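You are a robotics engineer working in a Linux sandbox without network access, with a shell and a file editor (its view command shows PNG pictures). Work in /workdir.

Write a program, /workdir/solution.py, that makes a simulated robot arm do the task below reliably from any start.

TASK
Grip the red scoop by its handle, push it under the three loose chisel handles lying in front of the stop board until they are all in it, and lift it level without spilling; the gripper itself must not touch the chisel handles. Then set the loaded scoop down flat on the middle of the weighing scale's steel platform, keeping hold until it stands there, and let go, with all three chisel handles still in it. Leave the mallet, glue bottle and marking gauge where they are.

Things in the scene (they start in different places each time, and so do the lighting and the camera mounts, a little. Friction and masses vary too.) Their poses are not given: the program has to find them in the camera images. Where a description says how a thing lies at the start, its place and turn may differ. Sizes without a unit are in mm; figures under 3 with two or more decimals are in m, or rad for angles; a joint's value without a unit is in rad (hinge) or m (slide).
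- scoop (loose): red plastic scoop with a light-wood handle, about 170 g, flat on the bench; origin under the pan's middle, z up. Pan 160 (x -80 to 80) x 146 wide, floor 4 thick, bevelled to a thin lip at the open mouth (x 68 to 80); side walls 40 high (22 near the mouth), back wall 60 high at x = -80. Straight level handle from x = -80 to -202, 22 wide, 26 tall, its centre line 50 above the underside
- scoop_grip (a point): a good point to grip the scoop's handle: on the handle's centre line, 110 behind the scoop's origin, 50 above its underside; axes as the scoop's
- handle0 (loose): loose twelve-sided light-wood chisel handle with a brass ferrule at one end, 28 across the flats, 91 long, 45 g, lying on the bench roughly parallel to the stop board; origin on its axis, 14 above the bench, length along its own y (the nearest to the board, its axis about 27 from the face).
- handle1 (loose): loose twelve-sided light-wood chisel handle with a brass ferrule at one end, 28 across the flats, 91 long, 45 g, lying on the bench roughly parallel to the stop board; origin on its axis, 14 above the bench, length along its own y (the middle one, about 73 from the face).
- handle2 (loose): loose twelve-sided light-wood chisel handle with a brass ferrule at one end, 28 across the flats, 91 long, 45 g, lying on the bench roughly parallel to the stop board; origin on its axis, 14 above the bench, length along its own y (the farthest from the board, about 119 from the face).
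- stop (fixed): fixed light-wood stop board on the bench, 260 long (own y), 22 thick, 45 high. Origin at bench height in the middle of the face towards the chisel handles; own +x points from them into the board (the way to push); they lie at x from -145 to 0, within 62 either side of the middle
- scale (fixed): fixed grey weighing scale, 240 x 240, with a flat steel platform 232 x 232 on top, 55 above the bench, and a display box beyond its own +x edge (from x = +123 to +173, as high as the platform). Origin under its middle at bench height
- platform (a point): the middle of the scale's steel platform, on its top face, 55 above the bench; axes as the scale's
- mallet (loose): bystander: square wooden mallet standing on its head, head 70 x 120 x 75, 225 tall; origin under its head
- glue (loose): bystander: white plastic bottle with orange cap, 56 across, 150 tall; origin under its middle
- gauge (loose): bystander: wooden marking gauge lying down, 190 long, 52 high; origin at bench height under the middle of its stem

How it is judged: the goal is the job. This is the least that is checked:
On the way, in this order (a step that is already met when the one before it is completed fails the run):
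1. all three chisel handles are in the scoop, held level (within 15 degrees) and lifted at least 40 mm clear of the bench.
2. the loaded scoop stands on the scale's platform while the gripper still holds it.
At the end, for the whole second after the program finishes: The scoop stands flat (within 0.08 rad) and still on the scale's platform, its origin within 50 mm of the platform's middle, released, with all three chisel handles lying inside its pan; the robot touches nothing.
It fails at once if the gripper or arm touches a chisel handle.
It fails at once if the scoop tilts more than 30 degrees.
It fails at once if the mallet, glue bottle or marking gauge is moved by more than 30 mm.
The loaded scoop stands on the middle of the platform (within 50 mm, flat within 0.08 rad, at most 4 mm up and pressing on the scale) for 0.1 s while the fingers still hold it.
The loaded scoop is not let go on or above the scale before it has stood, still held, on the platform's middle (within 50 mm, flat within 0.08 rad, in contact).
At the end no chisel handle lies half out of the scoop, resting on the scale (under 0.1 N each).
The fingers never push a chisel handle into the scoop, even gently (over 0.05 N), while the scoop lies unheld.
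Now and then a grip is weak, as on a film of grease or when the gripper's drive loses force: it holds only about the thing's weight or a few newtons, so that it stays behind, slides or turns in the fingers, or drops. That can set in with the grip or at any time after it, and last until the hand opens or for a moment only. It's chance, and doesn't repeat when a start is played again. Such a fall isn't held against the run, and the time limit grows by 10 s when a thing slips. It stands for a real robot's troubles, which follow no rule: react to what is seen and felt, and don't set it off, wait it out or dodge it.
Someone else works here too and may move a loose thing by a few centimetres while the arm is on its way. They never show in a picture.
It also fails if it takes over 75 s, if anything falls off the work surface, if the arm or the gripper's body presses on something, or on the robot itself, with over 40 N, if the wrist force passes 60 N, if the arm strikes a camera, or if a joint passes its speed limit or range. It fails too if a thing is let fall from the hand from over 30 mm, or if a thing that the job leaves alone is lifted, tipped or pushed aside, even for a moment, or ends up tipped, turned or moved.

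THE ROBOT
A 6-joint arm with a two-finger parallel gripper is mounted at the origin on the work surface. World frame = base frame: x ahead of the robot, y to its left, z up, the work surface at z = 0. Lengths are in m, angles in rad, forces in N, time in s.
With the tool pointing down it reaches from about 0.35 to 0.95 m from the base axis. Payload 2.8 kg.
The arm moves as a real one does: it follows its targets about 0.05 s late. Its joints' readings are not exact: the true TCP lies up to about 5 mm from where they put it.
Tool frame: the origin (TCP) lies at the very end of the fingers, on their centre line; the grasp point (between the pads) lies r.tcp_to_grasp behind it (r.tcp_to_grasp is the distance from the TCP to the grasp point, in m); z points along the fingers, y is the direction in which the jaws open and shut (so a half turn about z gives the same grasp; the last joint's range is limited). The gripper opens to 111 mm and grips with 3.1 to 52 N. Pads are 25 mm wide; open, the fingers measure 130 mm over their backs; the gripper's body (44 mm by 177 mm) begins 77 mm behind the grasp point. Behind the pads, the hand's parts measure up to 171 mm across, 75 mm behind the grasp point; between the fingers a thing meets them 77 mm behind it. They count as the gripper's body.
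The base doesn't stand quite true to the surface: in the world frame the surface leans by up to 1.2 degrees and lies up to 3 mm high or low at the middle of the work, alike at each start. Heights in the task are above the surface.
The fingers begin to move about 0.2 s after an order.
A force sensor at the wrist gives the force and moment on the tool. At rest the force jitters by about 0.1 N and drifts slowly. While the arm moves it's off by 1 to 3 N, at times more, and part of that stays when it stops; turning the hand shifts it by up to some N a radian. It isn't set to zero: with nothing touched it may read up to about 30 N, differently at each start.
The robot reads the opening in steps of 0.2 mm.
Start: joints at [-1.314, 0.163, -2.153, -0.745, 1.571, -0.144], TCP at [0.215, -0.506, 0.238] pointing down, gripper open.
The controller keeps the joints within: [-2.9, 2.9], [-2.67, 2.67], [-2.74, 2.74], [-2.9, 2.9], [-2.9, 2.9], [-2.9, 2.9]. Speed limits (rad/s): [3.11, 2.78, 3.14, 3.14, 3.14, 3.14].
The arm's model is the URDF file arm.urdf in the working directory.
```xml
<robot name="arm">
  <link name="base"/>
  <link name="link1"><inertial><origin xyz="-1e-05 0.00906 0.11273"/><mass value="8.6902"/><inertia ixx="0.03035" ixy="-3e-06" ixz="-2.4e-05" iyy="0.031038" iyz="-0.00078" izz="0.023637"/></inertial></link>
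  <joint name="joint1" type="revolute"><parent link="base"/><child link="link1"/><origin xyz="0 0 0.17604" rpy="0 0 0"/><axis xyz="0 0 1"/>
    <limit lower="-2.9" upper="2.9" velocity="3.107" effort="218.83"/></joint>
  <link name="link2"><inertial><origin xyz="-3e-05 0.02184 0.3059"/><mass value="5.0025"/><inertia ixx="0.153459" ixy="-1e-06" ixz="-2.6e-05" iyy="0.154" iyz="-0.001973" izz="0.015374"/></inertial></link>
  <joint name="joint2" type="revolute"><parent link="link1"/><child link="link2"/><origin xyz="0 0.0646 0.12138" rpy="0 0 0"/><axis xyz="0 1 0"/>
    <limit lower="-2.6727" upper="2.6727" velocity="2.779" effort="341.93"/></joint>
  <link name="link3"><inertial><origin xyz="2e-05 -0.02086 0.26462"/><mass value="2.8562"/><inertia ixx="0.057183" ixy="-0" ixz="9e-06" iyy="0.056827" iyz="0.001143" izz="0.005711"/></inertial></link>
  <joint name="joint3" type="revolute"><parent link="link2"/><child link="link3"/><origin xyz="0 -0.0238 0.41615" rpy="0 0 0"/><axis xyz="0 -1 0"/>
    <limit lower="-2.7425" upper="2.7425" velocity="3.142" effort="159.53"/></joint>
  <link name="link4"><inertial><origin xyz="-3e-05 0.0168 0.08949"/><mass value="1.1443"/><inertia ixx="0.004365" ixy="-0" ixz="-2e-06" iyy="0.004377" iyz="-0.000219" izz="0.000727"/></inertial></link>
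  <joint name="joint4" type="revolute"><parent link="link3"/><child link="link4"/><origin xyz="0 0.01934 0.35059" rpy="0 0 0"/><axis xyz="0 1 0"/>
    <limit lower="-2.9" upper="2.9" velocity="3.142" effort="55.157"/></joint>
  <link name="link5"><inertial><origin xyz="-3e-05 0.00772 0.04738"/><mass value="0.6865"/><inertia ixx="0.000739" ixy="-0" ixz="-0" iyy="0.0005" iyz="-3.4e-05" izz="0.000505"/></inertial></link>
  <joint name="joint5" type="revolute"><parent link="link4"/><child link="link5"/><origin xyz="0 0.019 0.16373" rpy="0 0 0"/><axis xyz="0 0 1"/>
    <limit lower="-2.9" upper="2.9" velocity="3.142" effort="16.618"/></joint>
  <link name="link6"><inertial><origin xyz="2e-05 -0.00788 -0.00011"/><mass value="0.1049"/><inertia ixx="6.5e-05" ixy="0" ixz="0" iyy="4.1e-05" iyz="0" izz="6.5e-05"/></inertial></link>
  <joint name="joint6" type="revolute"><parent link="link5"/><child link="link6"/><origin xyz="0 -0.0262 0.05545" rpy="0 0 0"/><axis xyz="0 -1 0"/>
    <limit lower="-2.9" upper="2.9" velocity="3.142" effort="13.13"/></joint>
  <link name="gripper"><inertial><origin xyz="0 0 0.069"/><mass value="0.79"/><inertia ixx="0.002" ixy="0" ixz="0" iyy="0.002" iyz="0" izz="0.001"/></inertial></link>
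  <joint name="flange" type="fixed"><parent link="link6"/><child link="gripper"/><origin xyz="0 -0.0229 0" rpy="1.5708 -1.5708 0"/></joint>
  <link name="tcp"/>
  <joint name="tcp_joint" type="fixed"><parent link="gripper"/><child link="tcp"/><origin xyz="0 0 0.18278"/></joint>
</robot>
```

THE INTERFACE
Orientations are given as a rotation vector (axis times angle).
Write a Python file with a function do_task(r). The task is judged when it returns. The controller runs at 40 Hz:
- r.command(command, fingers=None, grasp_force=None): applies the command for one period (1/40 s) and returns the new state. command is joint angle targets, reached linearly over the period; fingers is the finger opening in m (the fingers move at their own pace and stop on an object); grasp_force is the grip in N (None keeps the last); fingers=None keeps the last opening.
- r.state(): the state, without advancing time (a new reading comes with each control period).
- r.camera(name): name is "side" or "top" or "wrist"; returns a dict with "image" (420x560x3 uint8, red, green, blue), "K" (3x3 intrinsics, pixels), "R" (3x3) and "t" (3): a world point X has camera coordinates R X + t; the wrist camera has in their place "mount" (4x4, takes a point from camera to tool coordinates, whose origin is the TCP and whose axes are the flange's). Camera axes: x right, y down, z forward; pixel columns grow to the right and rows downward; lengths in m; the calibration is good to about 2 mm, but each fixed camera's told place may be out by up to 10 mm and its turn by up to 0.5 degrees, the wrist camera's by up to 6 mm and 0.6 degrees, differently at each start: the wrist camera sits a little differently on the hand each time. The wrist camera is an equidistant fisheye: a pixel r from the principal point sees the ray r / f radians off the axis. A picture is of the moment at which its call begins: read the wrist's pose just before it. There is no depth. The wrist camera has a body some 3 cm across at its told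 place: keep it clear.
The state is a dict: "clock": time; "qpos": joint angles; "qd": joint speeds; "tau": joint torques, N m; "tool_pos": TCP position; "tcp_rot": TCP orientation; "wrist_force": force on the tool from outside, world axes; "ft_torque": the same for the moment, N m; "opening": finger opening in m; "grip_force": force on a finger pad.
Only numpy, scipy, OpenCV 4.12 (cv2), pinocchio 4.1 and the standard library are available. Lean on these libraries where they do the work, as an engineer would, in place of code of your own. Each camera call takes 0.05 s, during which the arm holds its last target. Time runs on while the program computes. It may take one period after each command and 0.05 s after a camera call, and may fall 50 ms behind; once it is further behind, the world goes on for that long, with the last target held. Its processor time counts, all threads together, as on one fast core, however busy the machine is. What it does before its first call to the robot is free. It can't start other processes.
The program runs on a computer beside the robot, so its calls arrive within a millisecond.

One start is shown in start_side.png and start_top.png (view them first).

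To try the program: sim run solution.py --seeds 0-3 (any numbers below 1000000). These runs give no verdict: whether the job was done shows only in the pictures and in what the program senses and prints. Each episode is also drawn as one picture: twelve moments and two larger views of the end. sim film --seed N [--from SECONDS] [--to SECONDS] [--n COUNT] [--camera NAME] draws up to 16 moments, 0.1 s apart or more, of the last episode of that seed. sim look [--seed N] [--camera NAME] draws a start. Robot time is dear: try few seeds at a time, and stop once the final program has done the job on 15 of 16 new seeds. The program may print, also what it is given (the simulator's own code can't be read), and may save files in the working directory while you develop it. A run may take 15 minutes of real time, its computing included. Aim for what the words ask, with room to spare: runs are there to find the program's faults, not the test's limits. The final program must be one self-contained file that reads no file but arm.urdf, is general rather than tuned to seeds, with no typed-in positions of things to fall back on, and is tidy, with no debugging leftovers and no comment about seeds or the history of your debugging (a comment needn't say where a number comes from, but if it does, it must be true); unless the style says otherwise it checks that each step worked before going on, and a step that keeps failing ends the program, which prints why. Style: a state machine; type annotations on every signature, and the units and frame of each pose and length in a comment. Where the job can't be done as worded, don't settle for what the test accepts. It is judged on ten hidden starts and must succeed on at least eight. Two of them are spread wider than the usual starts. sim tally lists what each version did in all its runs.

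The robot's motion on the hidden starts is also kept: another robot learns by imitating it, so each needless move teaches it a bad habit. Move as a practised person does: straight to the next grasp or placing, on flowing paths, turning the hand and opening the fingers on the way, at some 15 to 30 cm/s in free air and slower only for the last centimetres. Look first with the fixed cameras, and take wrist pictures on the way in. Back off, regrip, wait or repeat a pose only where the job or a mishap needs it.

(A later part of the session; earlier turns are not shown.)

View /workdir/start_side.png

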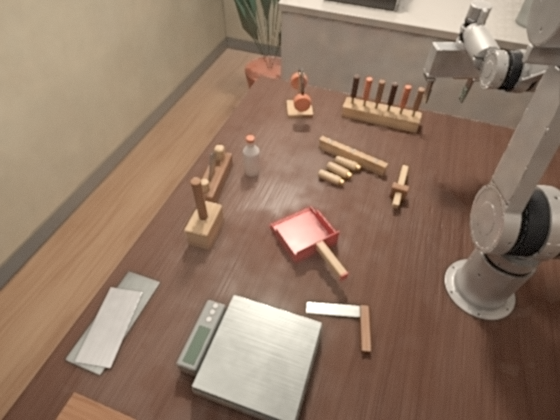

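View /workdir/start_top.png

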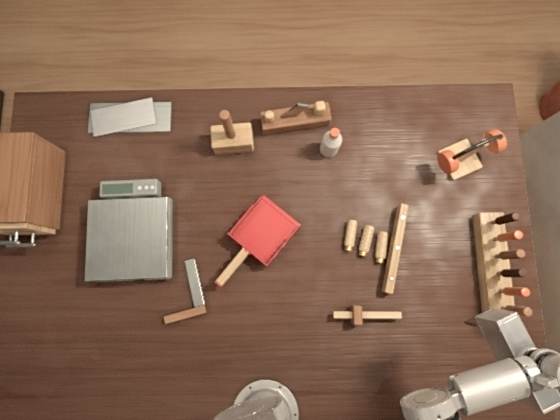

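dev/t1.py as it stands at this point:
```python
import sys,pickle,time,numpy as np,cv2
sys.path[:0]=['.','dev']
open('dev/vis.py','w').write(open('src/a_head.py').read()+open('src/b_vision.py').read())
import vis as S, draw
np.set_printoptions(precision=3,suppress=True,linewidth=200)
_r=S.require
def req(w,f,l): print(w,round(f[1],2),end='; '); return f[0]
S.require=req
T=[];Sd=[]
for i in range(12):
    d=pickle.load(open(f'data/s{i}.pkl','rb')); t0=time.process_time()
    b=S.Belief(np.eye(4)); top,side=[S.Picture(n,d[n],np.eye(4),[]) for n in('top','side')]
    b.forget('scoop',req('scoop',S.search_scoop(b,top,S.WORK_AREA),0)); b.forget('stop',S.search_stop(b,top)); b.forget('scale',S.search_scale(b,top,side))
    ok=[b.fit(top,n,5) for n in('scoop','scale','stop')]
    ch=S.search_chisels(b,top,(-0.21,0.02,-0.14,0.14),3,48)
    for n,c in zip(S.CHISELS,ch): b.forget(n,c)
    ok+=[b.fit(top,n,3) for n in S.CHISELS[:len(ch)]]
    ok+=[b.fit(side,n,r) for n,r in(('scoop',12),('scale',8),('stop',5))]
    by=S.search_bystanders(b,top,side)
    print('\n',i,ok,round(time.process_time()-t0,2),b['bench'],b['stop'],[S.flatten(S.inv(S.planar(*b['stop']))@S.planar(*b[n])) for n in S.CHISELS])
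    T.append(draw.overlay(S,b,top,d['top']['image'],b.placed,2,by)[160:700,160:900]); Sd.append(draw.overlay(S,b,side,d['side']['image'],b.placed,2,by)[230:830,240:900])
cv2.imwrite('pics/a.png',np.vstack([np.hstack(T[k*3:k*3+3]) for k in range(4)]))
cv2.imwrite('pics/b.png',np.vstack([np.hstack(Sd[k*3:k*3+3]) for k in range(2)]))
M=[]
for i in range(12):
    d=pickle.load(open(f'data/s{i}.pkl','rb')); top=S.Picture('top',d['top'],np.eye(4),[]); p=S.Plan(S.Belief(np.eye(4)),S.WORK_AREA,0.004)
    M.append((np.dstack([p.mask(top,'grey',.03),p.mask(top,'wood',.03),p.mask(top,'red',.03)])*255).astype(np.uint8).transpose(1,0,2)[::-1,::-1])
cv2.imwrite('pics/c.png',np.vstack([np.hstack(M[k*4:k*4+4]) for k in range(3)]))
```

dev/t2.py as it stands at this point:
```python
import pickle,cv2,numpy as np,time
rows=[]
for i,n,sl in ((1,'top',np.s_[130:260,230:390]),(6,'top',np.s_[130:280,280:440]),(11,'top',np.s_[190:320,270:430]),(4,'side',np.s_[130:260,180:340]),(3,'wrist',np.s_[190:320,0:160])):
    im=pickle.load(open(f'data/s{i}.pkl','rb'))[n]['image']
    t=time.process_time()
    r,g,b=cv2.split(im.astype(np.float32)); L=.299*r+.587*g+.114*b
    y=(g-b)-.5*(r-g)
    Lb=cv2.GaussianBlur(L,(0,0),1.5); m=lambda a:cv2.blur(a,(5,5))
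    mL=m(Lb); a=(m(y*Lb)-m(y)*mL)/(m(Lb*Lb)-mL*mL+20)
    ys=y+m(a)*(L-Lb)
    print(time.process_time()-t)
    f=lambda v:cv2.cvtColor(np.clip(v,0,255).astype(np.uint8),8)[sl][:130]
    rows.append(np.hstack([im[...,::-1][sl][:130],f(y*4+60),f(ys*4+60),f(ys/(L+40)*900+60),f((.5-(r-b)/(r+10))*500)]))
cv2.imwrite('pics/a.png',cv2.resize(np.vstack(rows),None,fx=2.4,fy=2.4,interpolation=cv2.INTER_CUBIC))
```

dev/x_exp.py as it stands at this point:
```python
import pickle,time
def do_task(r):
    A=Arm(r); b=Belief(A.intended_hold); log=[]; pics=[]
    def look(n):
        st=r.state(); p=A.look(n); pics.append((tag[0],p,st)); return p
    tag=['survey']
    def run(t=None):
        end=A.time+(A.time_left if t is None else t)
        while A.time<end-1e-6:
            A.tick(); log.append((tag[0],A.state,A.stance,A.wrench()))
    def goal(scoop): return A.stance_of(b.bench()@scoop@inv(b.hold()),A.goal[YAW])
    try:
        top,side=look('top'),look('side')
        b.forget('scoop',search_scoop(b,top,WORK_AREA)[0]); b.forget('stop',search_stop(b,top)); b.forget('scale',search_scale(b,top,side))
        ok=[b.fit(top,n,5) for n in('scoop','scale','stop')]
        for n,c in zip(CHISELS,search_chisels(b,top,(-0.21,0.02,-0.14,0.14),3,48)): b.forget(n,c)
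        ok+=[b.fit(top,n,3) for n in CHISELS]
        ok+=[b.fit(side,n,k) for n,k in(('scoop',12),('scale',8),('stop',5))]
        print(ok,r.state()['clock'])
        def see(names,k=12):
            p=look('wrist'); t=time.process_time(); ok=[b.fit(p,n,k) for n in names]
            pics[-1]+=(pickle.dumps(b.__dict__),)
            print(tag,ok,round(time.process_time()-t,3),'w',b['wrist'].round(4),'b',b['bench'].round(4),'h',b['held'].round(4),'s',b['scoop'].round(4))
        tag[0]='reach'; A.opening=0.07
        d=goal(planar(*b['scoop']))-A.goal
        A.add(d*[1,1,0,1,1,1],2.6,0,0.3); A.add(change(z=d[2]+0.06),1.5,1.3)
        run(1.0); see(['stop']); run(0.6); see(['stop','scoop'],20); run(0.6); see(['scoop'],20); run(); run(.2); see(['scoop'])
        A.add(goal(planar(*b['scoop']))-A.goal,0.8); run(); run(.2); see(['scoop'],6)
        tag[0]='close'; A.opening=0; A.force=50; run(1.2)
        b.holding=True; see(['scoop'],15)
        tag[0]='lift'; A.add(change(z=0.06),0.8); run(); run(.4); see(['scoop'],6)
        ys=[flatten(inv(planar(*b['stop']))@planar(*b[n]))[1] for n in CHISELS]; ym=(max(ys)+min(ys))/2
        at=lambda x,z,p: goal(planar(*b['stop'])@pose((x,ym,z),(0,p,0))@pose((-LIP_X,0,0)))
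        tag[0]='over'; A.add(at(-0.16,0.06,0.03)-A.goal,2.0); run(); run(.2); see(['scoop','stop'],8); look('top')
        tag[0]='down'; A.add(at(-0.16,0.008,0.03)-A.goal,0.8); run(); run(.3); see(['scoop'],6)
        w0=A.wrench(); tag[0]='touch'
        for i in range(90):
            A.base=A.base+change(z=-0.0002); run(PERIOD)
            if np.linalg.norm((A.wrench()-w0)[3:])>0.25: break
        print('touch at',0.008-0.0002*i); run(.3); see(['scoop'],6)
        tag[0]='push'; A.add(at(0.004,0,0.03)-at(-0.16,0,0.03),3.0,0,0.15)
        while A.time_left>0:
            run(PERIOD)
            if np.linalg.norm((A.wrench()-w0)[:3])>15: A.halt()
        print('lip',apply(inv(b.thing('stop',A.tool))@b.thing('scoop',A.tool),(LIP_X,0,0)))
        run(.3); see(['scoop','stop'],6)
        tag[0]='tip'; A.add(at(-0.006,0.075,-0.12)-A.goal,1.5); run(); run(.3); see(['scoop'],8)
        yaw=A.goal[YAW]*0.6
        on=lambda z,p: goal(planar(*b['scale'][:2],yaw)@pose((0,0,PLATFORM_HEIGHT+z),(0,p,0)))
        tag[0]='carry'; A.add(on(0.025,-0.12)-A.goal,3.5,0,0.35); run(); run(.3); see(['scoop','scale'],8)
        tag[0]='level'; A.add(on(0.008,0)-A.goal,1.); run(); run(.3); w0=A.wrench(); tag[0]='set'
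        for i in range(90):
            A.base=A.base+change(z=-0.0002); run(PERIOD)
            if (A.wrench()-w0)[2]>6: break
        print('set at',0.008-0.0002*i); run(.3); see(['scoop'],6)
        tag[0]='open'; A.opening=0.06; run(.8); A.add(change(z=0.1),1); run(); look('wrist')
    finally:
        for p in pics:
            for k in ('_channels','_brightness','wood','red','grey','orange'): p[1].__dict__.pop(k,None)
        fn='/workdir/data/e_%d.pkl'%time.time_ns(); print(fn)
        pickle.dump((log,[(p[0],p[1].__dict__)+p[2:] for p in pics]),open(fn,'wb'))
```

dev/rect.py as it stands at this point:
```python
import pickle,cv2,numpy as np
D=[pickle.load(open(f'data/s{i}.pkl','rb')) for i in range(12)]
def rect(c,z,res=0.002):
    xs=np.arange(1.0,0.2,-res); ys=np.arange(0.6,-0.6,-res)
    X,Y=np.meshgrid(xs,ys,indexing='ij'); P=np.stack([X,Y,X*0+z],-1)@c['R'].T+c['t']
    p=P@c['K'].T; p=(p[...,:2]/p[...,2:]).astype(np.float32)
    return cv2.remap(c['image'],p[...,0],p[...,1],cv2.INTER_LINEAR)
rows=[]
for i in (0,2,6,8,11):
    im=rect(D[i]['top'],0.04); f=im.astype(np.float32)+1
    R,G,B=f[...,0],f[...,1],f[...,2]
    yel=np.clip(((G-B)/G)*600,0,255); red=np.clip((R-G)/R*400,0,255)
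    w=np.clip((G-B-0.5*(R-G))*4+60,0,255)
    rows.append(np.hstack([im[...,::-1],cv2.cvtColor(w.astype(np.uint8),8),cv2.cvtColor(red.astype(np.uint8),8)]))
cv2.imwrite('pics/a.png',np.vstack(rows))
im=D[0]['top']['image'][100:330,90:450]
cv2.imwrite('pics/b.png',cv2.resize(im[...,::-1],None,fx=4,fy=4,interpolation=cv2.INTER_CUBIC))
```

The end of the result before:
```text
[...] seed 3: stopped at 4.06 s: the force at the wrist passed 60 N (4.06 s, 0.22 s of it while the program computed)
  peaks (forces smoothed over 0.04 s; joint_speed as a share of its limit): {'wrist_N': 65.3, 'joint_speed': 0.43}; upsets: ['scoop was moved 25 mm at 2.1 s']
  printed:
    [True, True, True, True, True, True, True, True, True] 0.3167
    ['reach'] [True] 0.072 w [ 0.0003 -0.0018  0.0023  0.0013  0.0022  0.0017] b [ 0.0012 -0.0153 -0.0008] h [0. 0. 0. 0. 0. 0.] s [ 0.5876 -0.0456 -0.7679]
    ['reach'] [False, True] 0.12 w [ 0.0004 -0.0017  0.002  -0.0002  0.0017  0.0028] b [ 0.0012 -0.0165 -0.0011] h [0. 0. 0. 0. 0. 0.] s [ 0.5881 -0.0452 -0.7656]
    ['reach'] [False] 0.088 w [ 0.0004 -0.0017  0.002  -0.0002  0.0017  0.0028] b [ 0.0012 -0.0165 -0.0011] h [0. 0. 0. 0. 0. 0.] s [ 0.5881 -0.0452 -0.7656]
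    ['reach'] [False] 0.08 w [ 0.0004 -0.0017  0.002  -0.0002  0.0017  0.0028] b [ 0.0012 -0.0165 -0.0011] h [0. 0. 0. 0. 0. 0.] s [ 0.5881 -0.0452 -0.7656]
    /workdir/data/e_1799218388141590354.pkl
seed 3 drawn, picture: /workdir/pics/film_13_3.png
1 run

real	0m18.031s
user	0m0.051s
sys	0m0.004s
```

```bash
cd /workdir; cat > dev/show.py <<'E'
import sys,pickle,glob,numpy as np,cv2,importlib
sys.path[:0]=['.','dev']
open('dev/vis.py','w').write(''.join(open(f'src/{f}.py').read() for f in('a_head','b_vision','c_robot')))
import vis as S, draw
def load(fn=None):
    fn=fn or sorted(glob.glob('data/e_*.pkl'))[-1]
    log,pics=pickle.load(open(fn,'rb')); out=[]
    for p in pics:
        pic=object.__new__(S.Picture); pic.__dict__.update(p[1]); b=None
        if len(p)>3: b=object.__new__(S.Belief); b.__dict__.update(pickle.loads(p[3]))
        out.append((p[0],pic,p[2],b))
    return log,out
if __name__=='__main__':
    log,pics=load(sys.argv[1] if len(sys.argv)>1 else None); ims=[]
    for tag,pic,st,b in pics[2:]:
        im=draw.overlay(S,b,pic,pic.image,b.placed,1) if b else pic.image[...,::-1].copy()
        cv2.putText(im,'%s %.2f'%(tag,st['clock']),(5,410),0,.6,(0,255,0),2); ims.append(im)
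    while len(ims)%4: ims.append(ims[0]*0)
    cv2.imwrite('pics/a.png',np.vstack([np.hstack(ims[k:k+4]) for k in range(0,len(ims),4)]))
E
python dev/show.py
```

View /workdir/pics/a.png

View /workdir/pics/film_13_3.png

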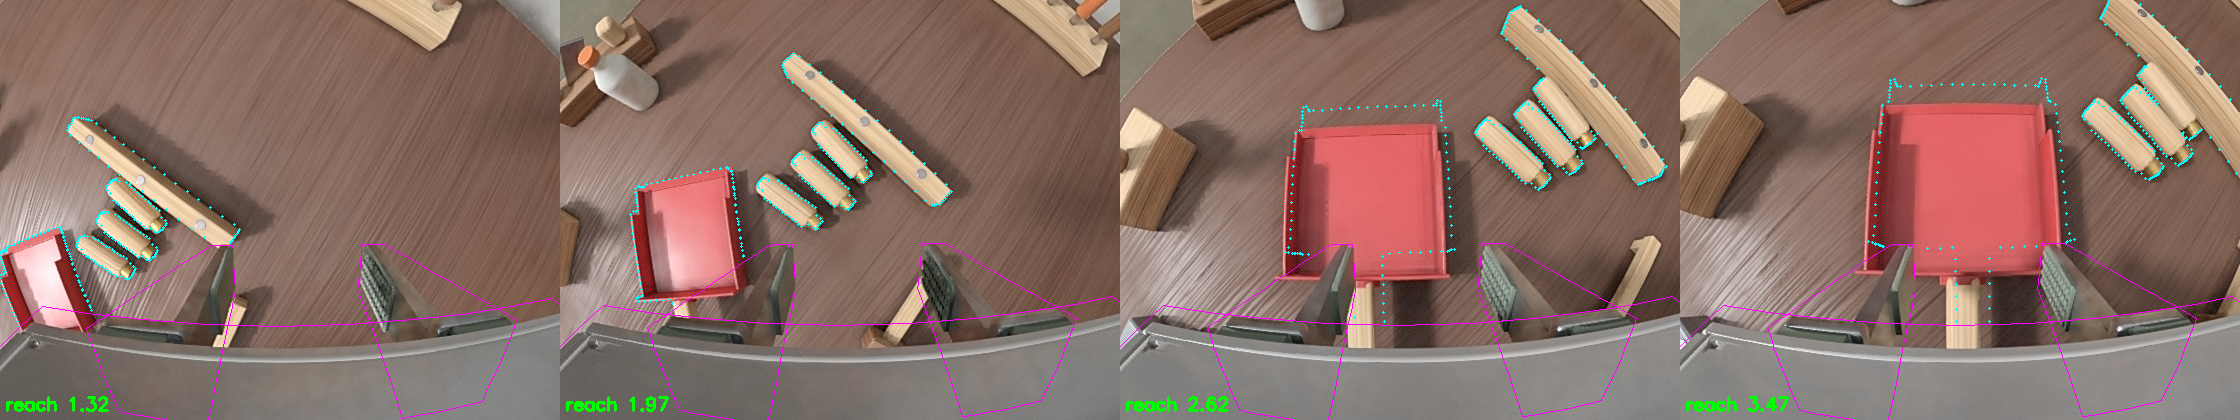

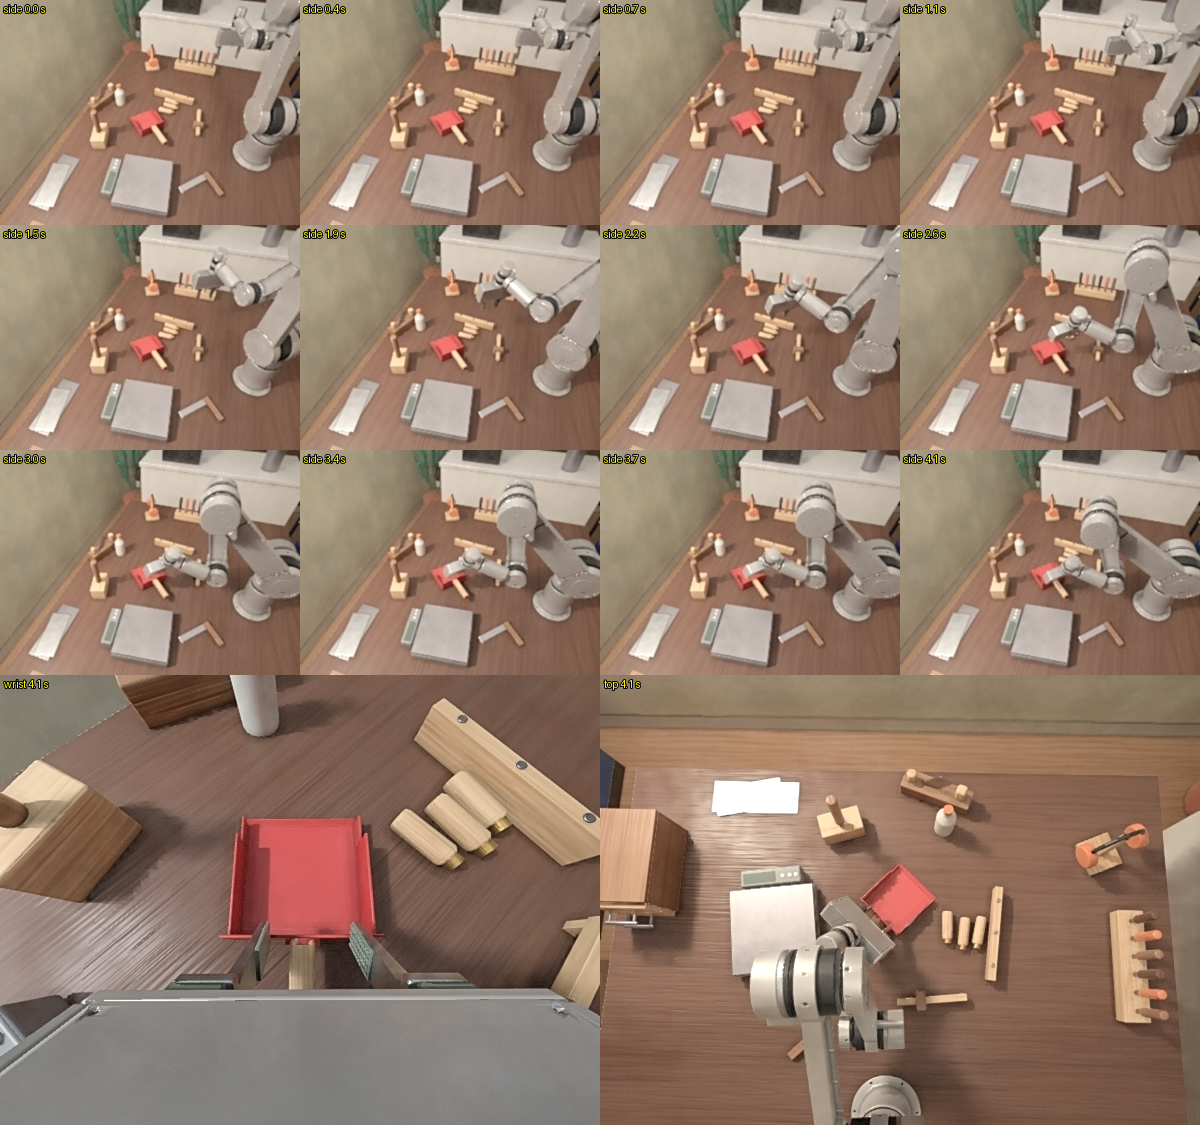

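```bash
cd /workdir; python - <<'E'
p='dev/x_exp.py'
s=open(p).read()
s=s.replace("p=look('wrist'); t=time.process_time(); ok=[b.fit(p,n,k) for n in names]","""p=look('wrist'); t=time.process_time()
            if not b.holding and 'scoop' in names: b.forget('scoop',b['scoop']); k=35
            ok=[b.fit(p,n,k if n=='scoop' else 8) for n in names]
            if not b.holding and not ok[-1] and tag[0]=='reach2': raise Failure('lost')""")
s=s.replace("run(); run(.2); see(['scoop'])\n","run(); run(.2); tag[0]='reach2'; see(['scoop'])\n")
open(p,'w').write(s)
E
cat src/a_head.py src/b_vision.py src/c_robot.py dev/x_exp.py > exp.py; time sim run exp.py --seeds 3; python dev/show.py
cat > dev/plot.py <<'E'
import numpy as np,cv2
def plot(t,series,tags,fn,W=1900,H=170):
    im=np.full((H*len(series),W,3),255,np.uint8); xs=(t-t[0])/(t[-1]-t[0])*(W-70)+60
    for k,(n,v) in enumerate(series.items()):
        v=np.array(v).reshape(len(t),-1); lo,hi=v.min(),v.max()+1e-9
        for f in np.linspace(0,1,5):
            y=int(k*H+H-10-f*(H-25)); cv2.line(im,(60,y),(W,y),(225,225,225)); cv2.putText(im,'%.3g'%(lo+f*(hi-lo)),(0,y+4),0,.38,(0,0,0))
        for j,c in zip(range(v.shape[1]),((0,0,220),(0,150,0),(220,0,0))):
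            cv2.polylines(im,[np.c_[xs,k*H+H-10-(v[:,j]-lo)/(hi-lo)*(H-25)].astype(np.int32)],False,c,1,cv2.LINE_AA)
        cv2.putText(im,n,(70,k*H+30),0,.6,(0,0,0),2)
    q=0
    for i in range(len(t)):
        if i==0 or tags[i]!=tags[i-1]:
            q+=1; cv2.line(im,(int(xs[i]),0),(int(xs[i]),im.shape[0]),(170,170,170)); cv2.putText(im,'%s %.1f'%(tags[i],t[i]),(int(xs[i]),10+q%2*H),0,.42,(120,0,120))
    cv2.imwrite(fn,im)
if __name__=='__main__':
    import sys,show
    log,_=show.load(sys.argv[1] if len(sys.argv)>1 else None)
    t=np.array([l[1]['clock'] for l in log]); w=np.array([l[3] for l in log]); w-=w[[l[0] for l in log].index('close')]
    plot(t,{'Fx':w[:,0],'Fy':w[:,1],'Fz':w[:,2],'Mx':w[:,3],'My':w[:,4],'Mz':w[:,5],'grip':[l[1]['grip_force'] for l in log],'open':[min(l[1]['opening'],.03) for l in log],'z':[l[2][2] for l in log]},[l[0] for l in log],'pics/b.png')
E
python dev/plot.py
```

View /workdir/pics/a.png

View /workdir/pics/b.png

```text
seed 3: stopped at 4.44 s: the program stopped with an error, or used up its computing time (4.44 s, 0.09 s of it while the program computed)
  peaks (forces smoothed over 0.04 s; joint_speed as a share of its limit): {'wrist_N': 3.01, 'joint_speed': 0.43}; upsets: ['scoop was moved 25 mm at 1.9 s']
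  printed:
    Traceback (most recent call last):
      File "/workdir/exp.py", line 731, in do_task
        A.add(goal(planar(*b['scoop']))-A.goal,0.8); run(); run(.2); see(['scoop'],6)
                                                                     ~~~^^^^^^^^^^^^^
      File "/workdir/exp.py", line 724, in see
        if not b.holding and not ok[-1] and tag[0]=='reach2': raise Failure('lost')
                                                              ^^^^^^^^^^^^^^^^^^^^^
    program.Failure: lost
    [True, True, True, True, True, True, True, True, True] 0.1917
    ['reach'] [True] 0.036 w [ 0.0002 -0.0018  0.0022  0.0014  0.0023  0.0022] b [ 0.0011 -0.0149 -0.0015] h [0. 0. 0. 0. 0. 0.] s [ 0.5874 -0.0455 -0.7679]
    ['reach'] [True, True] 0.116 w [ 0.0005 -0.0014  0.0029 -0.0017 -0.0011  0.003 ] b [ 0.002  -0.0181  0.    ] h [0. 0. 0. 0. 0. 0.] s [ 0.5878 -0.0442 -0.7625]
    ['reach'] [True] 0.064 w [ 0.0006 -0.0011  0.0035 -0.0018 -0.002   0.0028] b [ 0.0023 -0.0163 -0.0005] h [0. 0. 0. 0. 0. 0.] s [ 0.5754 -0.0226 -0.7707]
    ['reach2'] [True] 0.048 w [ 0.0005 -0.0009  0.0036 -0.0012 -0.0016  0.0028] b [ 0.0024 -0.015  -0.0004] h [0. 0. 0. 0. 0. 0.] s [ 0.5754 -0.0228 -0.7668]
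    /workdir/data/e_1799218467405691216.pkl
seed 3 drawn, picture: /workdir/pics/film_14_3.png
1 run

real	0m20.476s
user	0m0.083s
sys	0m0.019s
Traceback (most recent call last):
  File "/workdir/dev/plot.py", line 19, in <module>
    t=np.array([l[1]['clock'] for l in log]); w=np.array([l[3] for l in log]); w-=w[[l[0] for l in log].index('close')]
                                                                                    ~~~~~~~~~~~~~~~~~~~~~~~~~^^^^^^^^^
ValueError: 'close' is not in list
```

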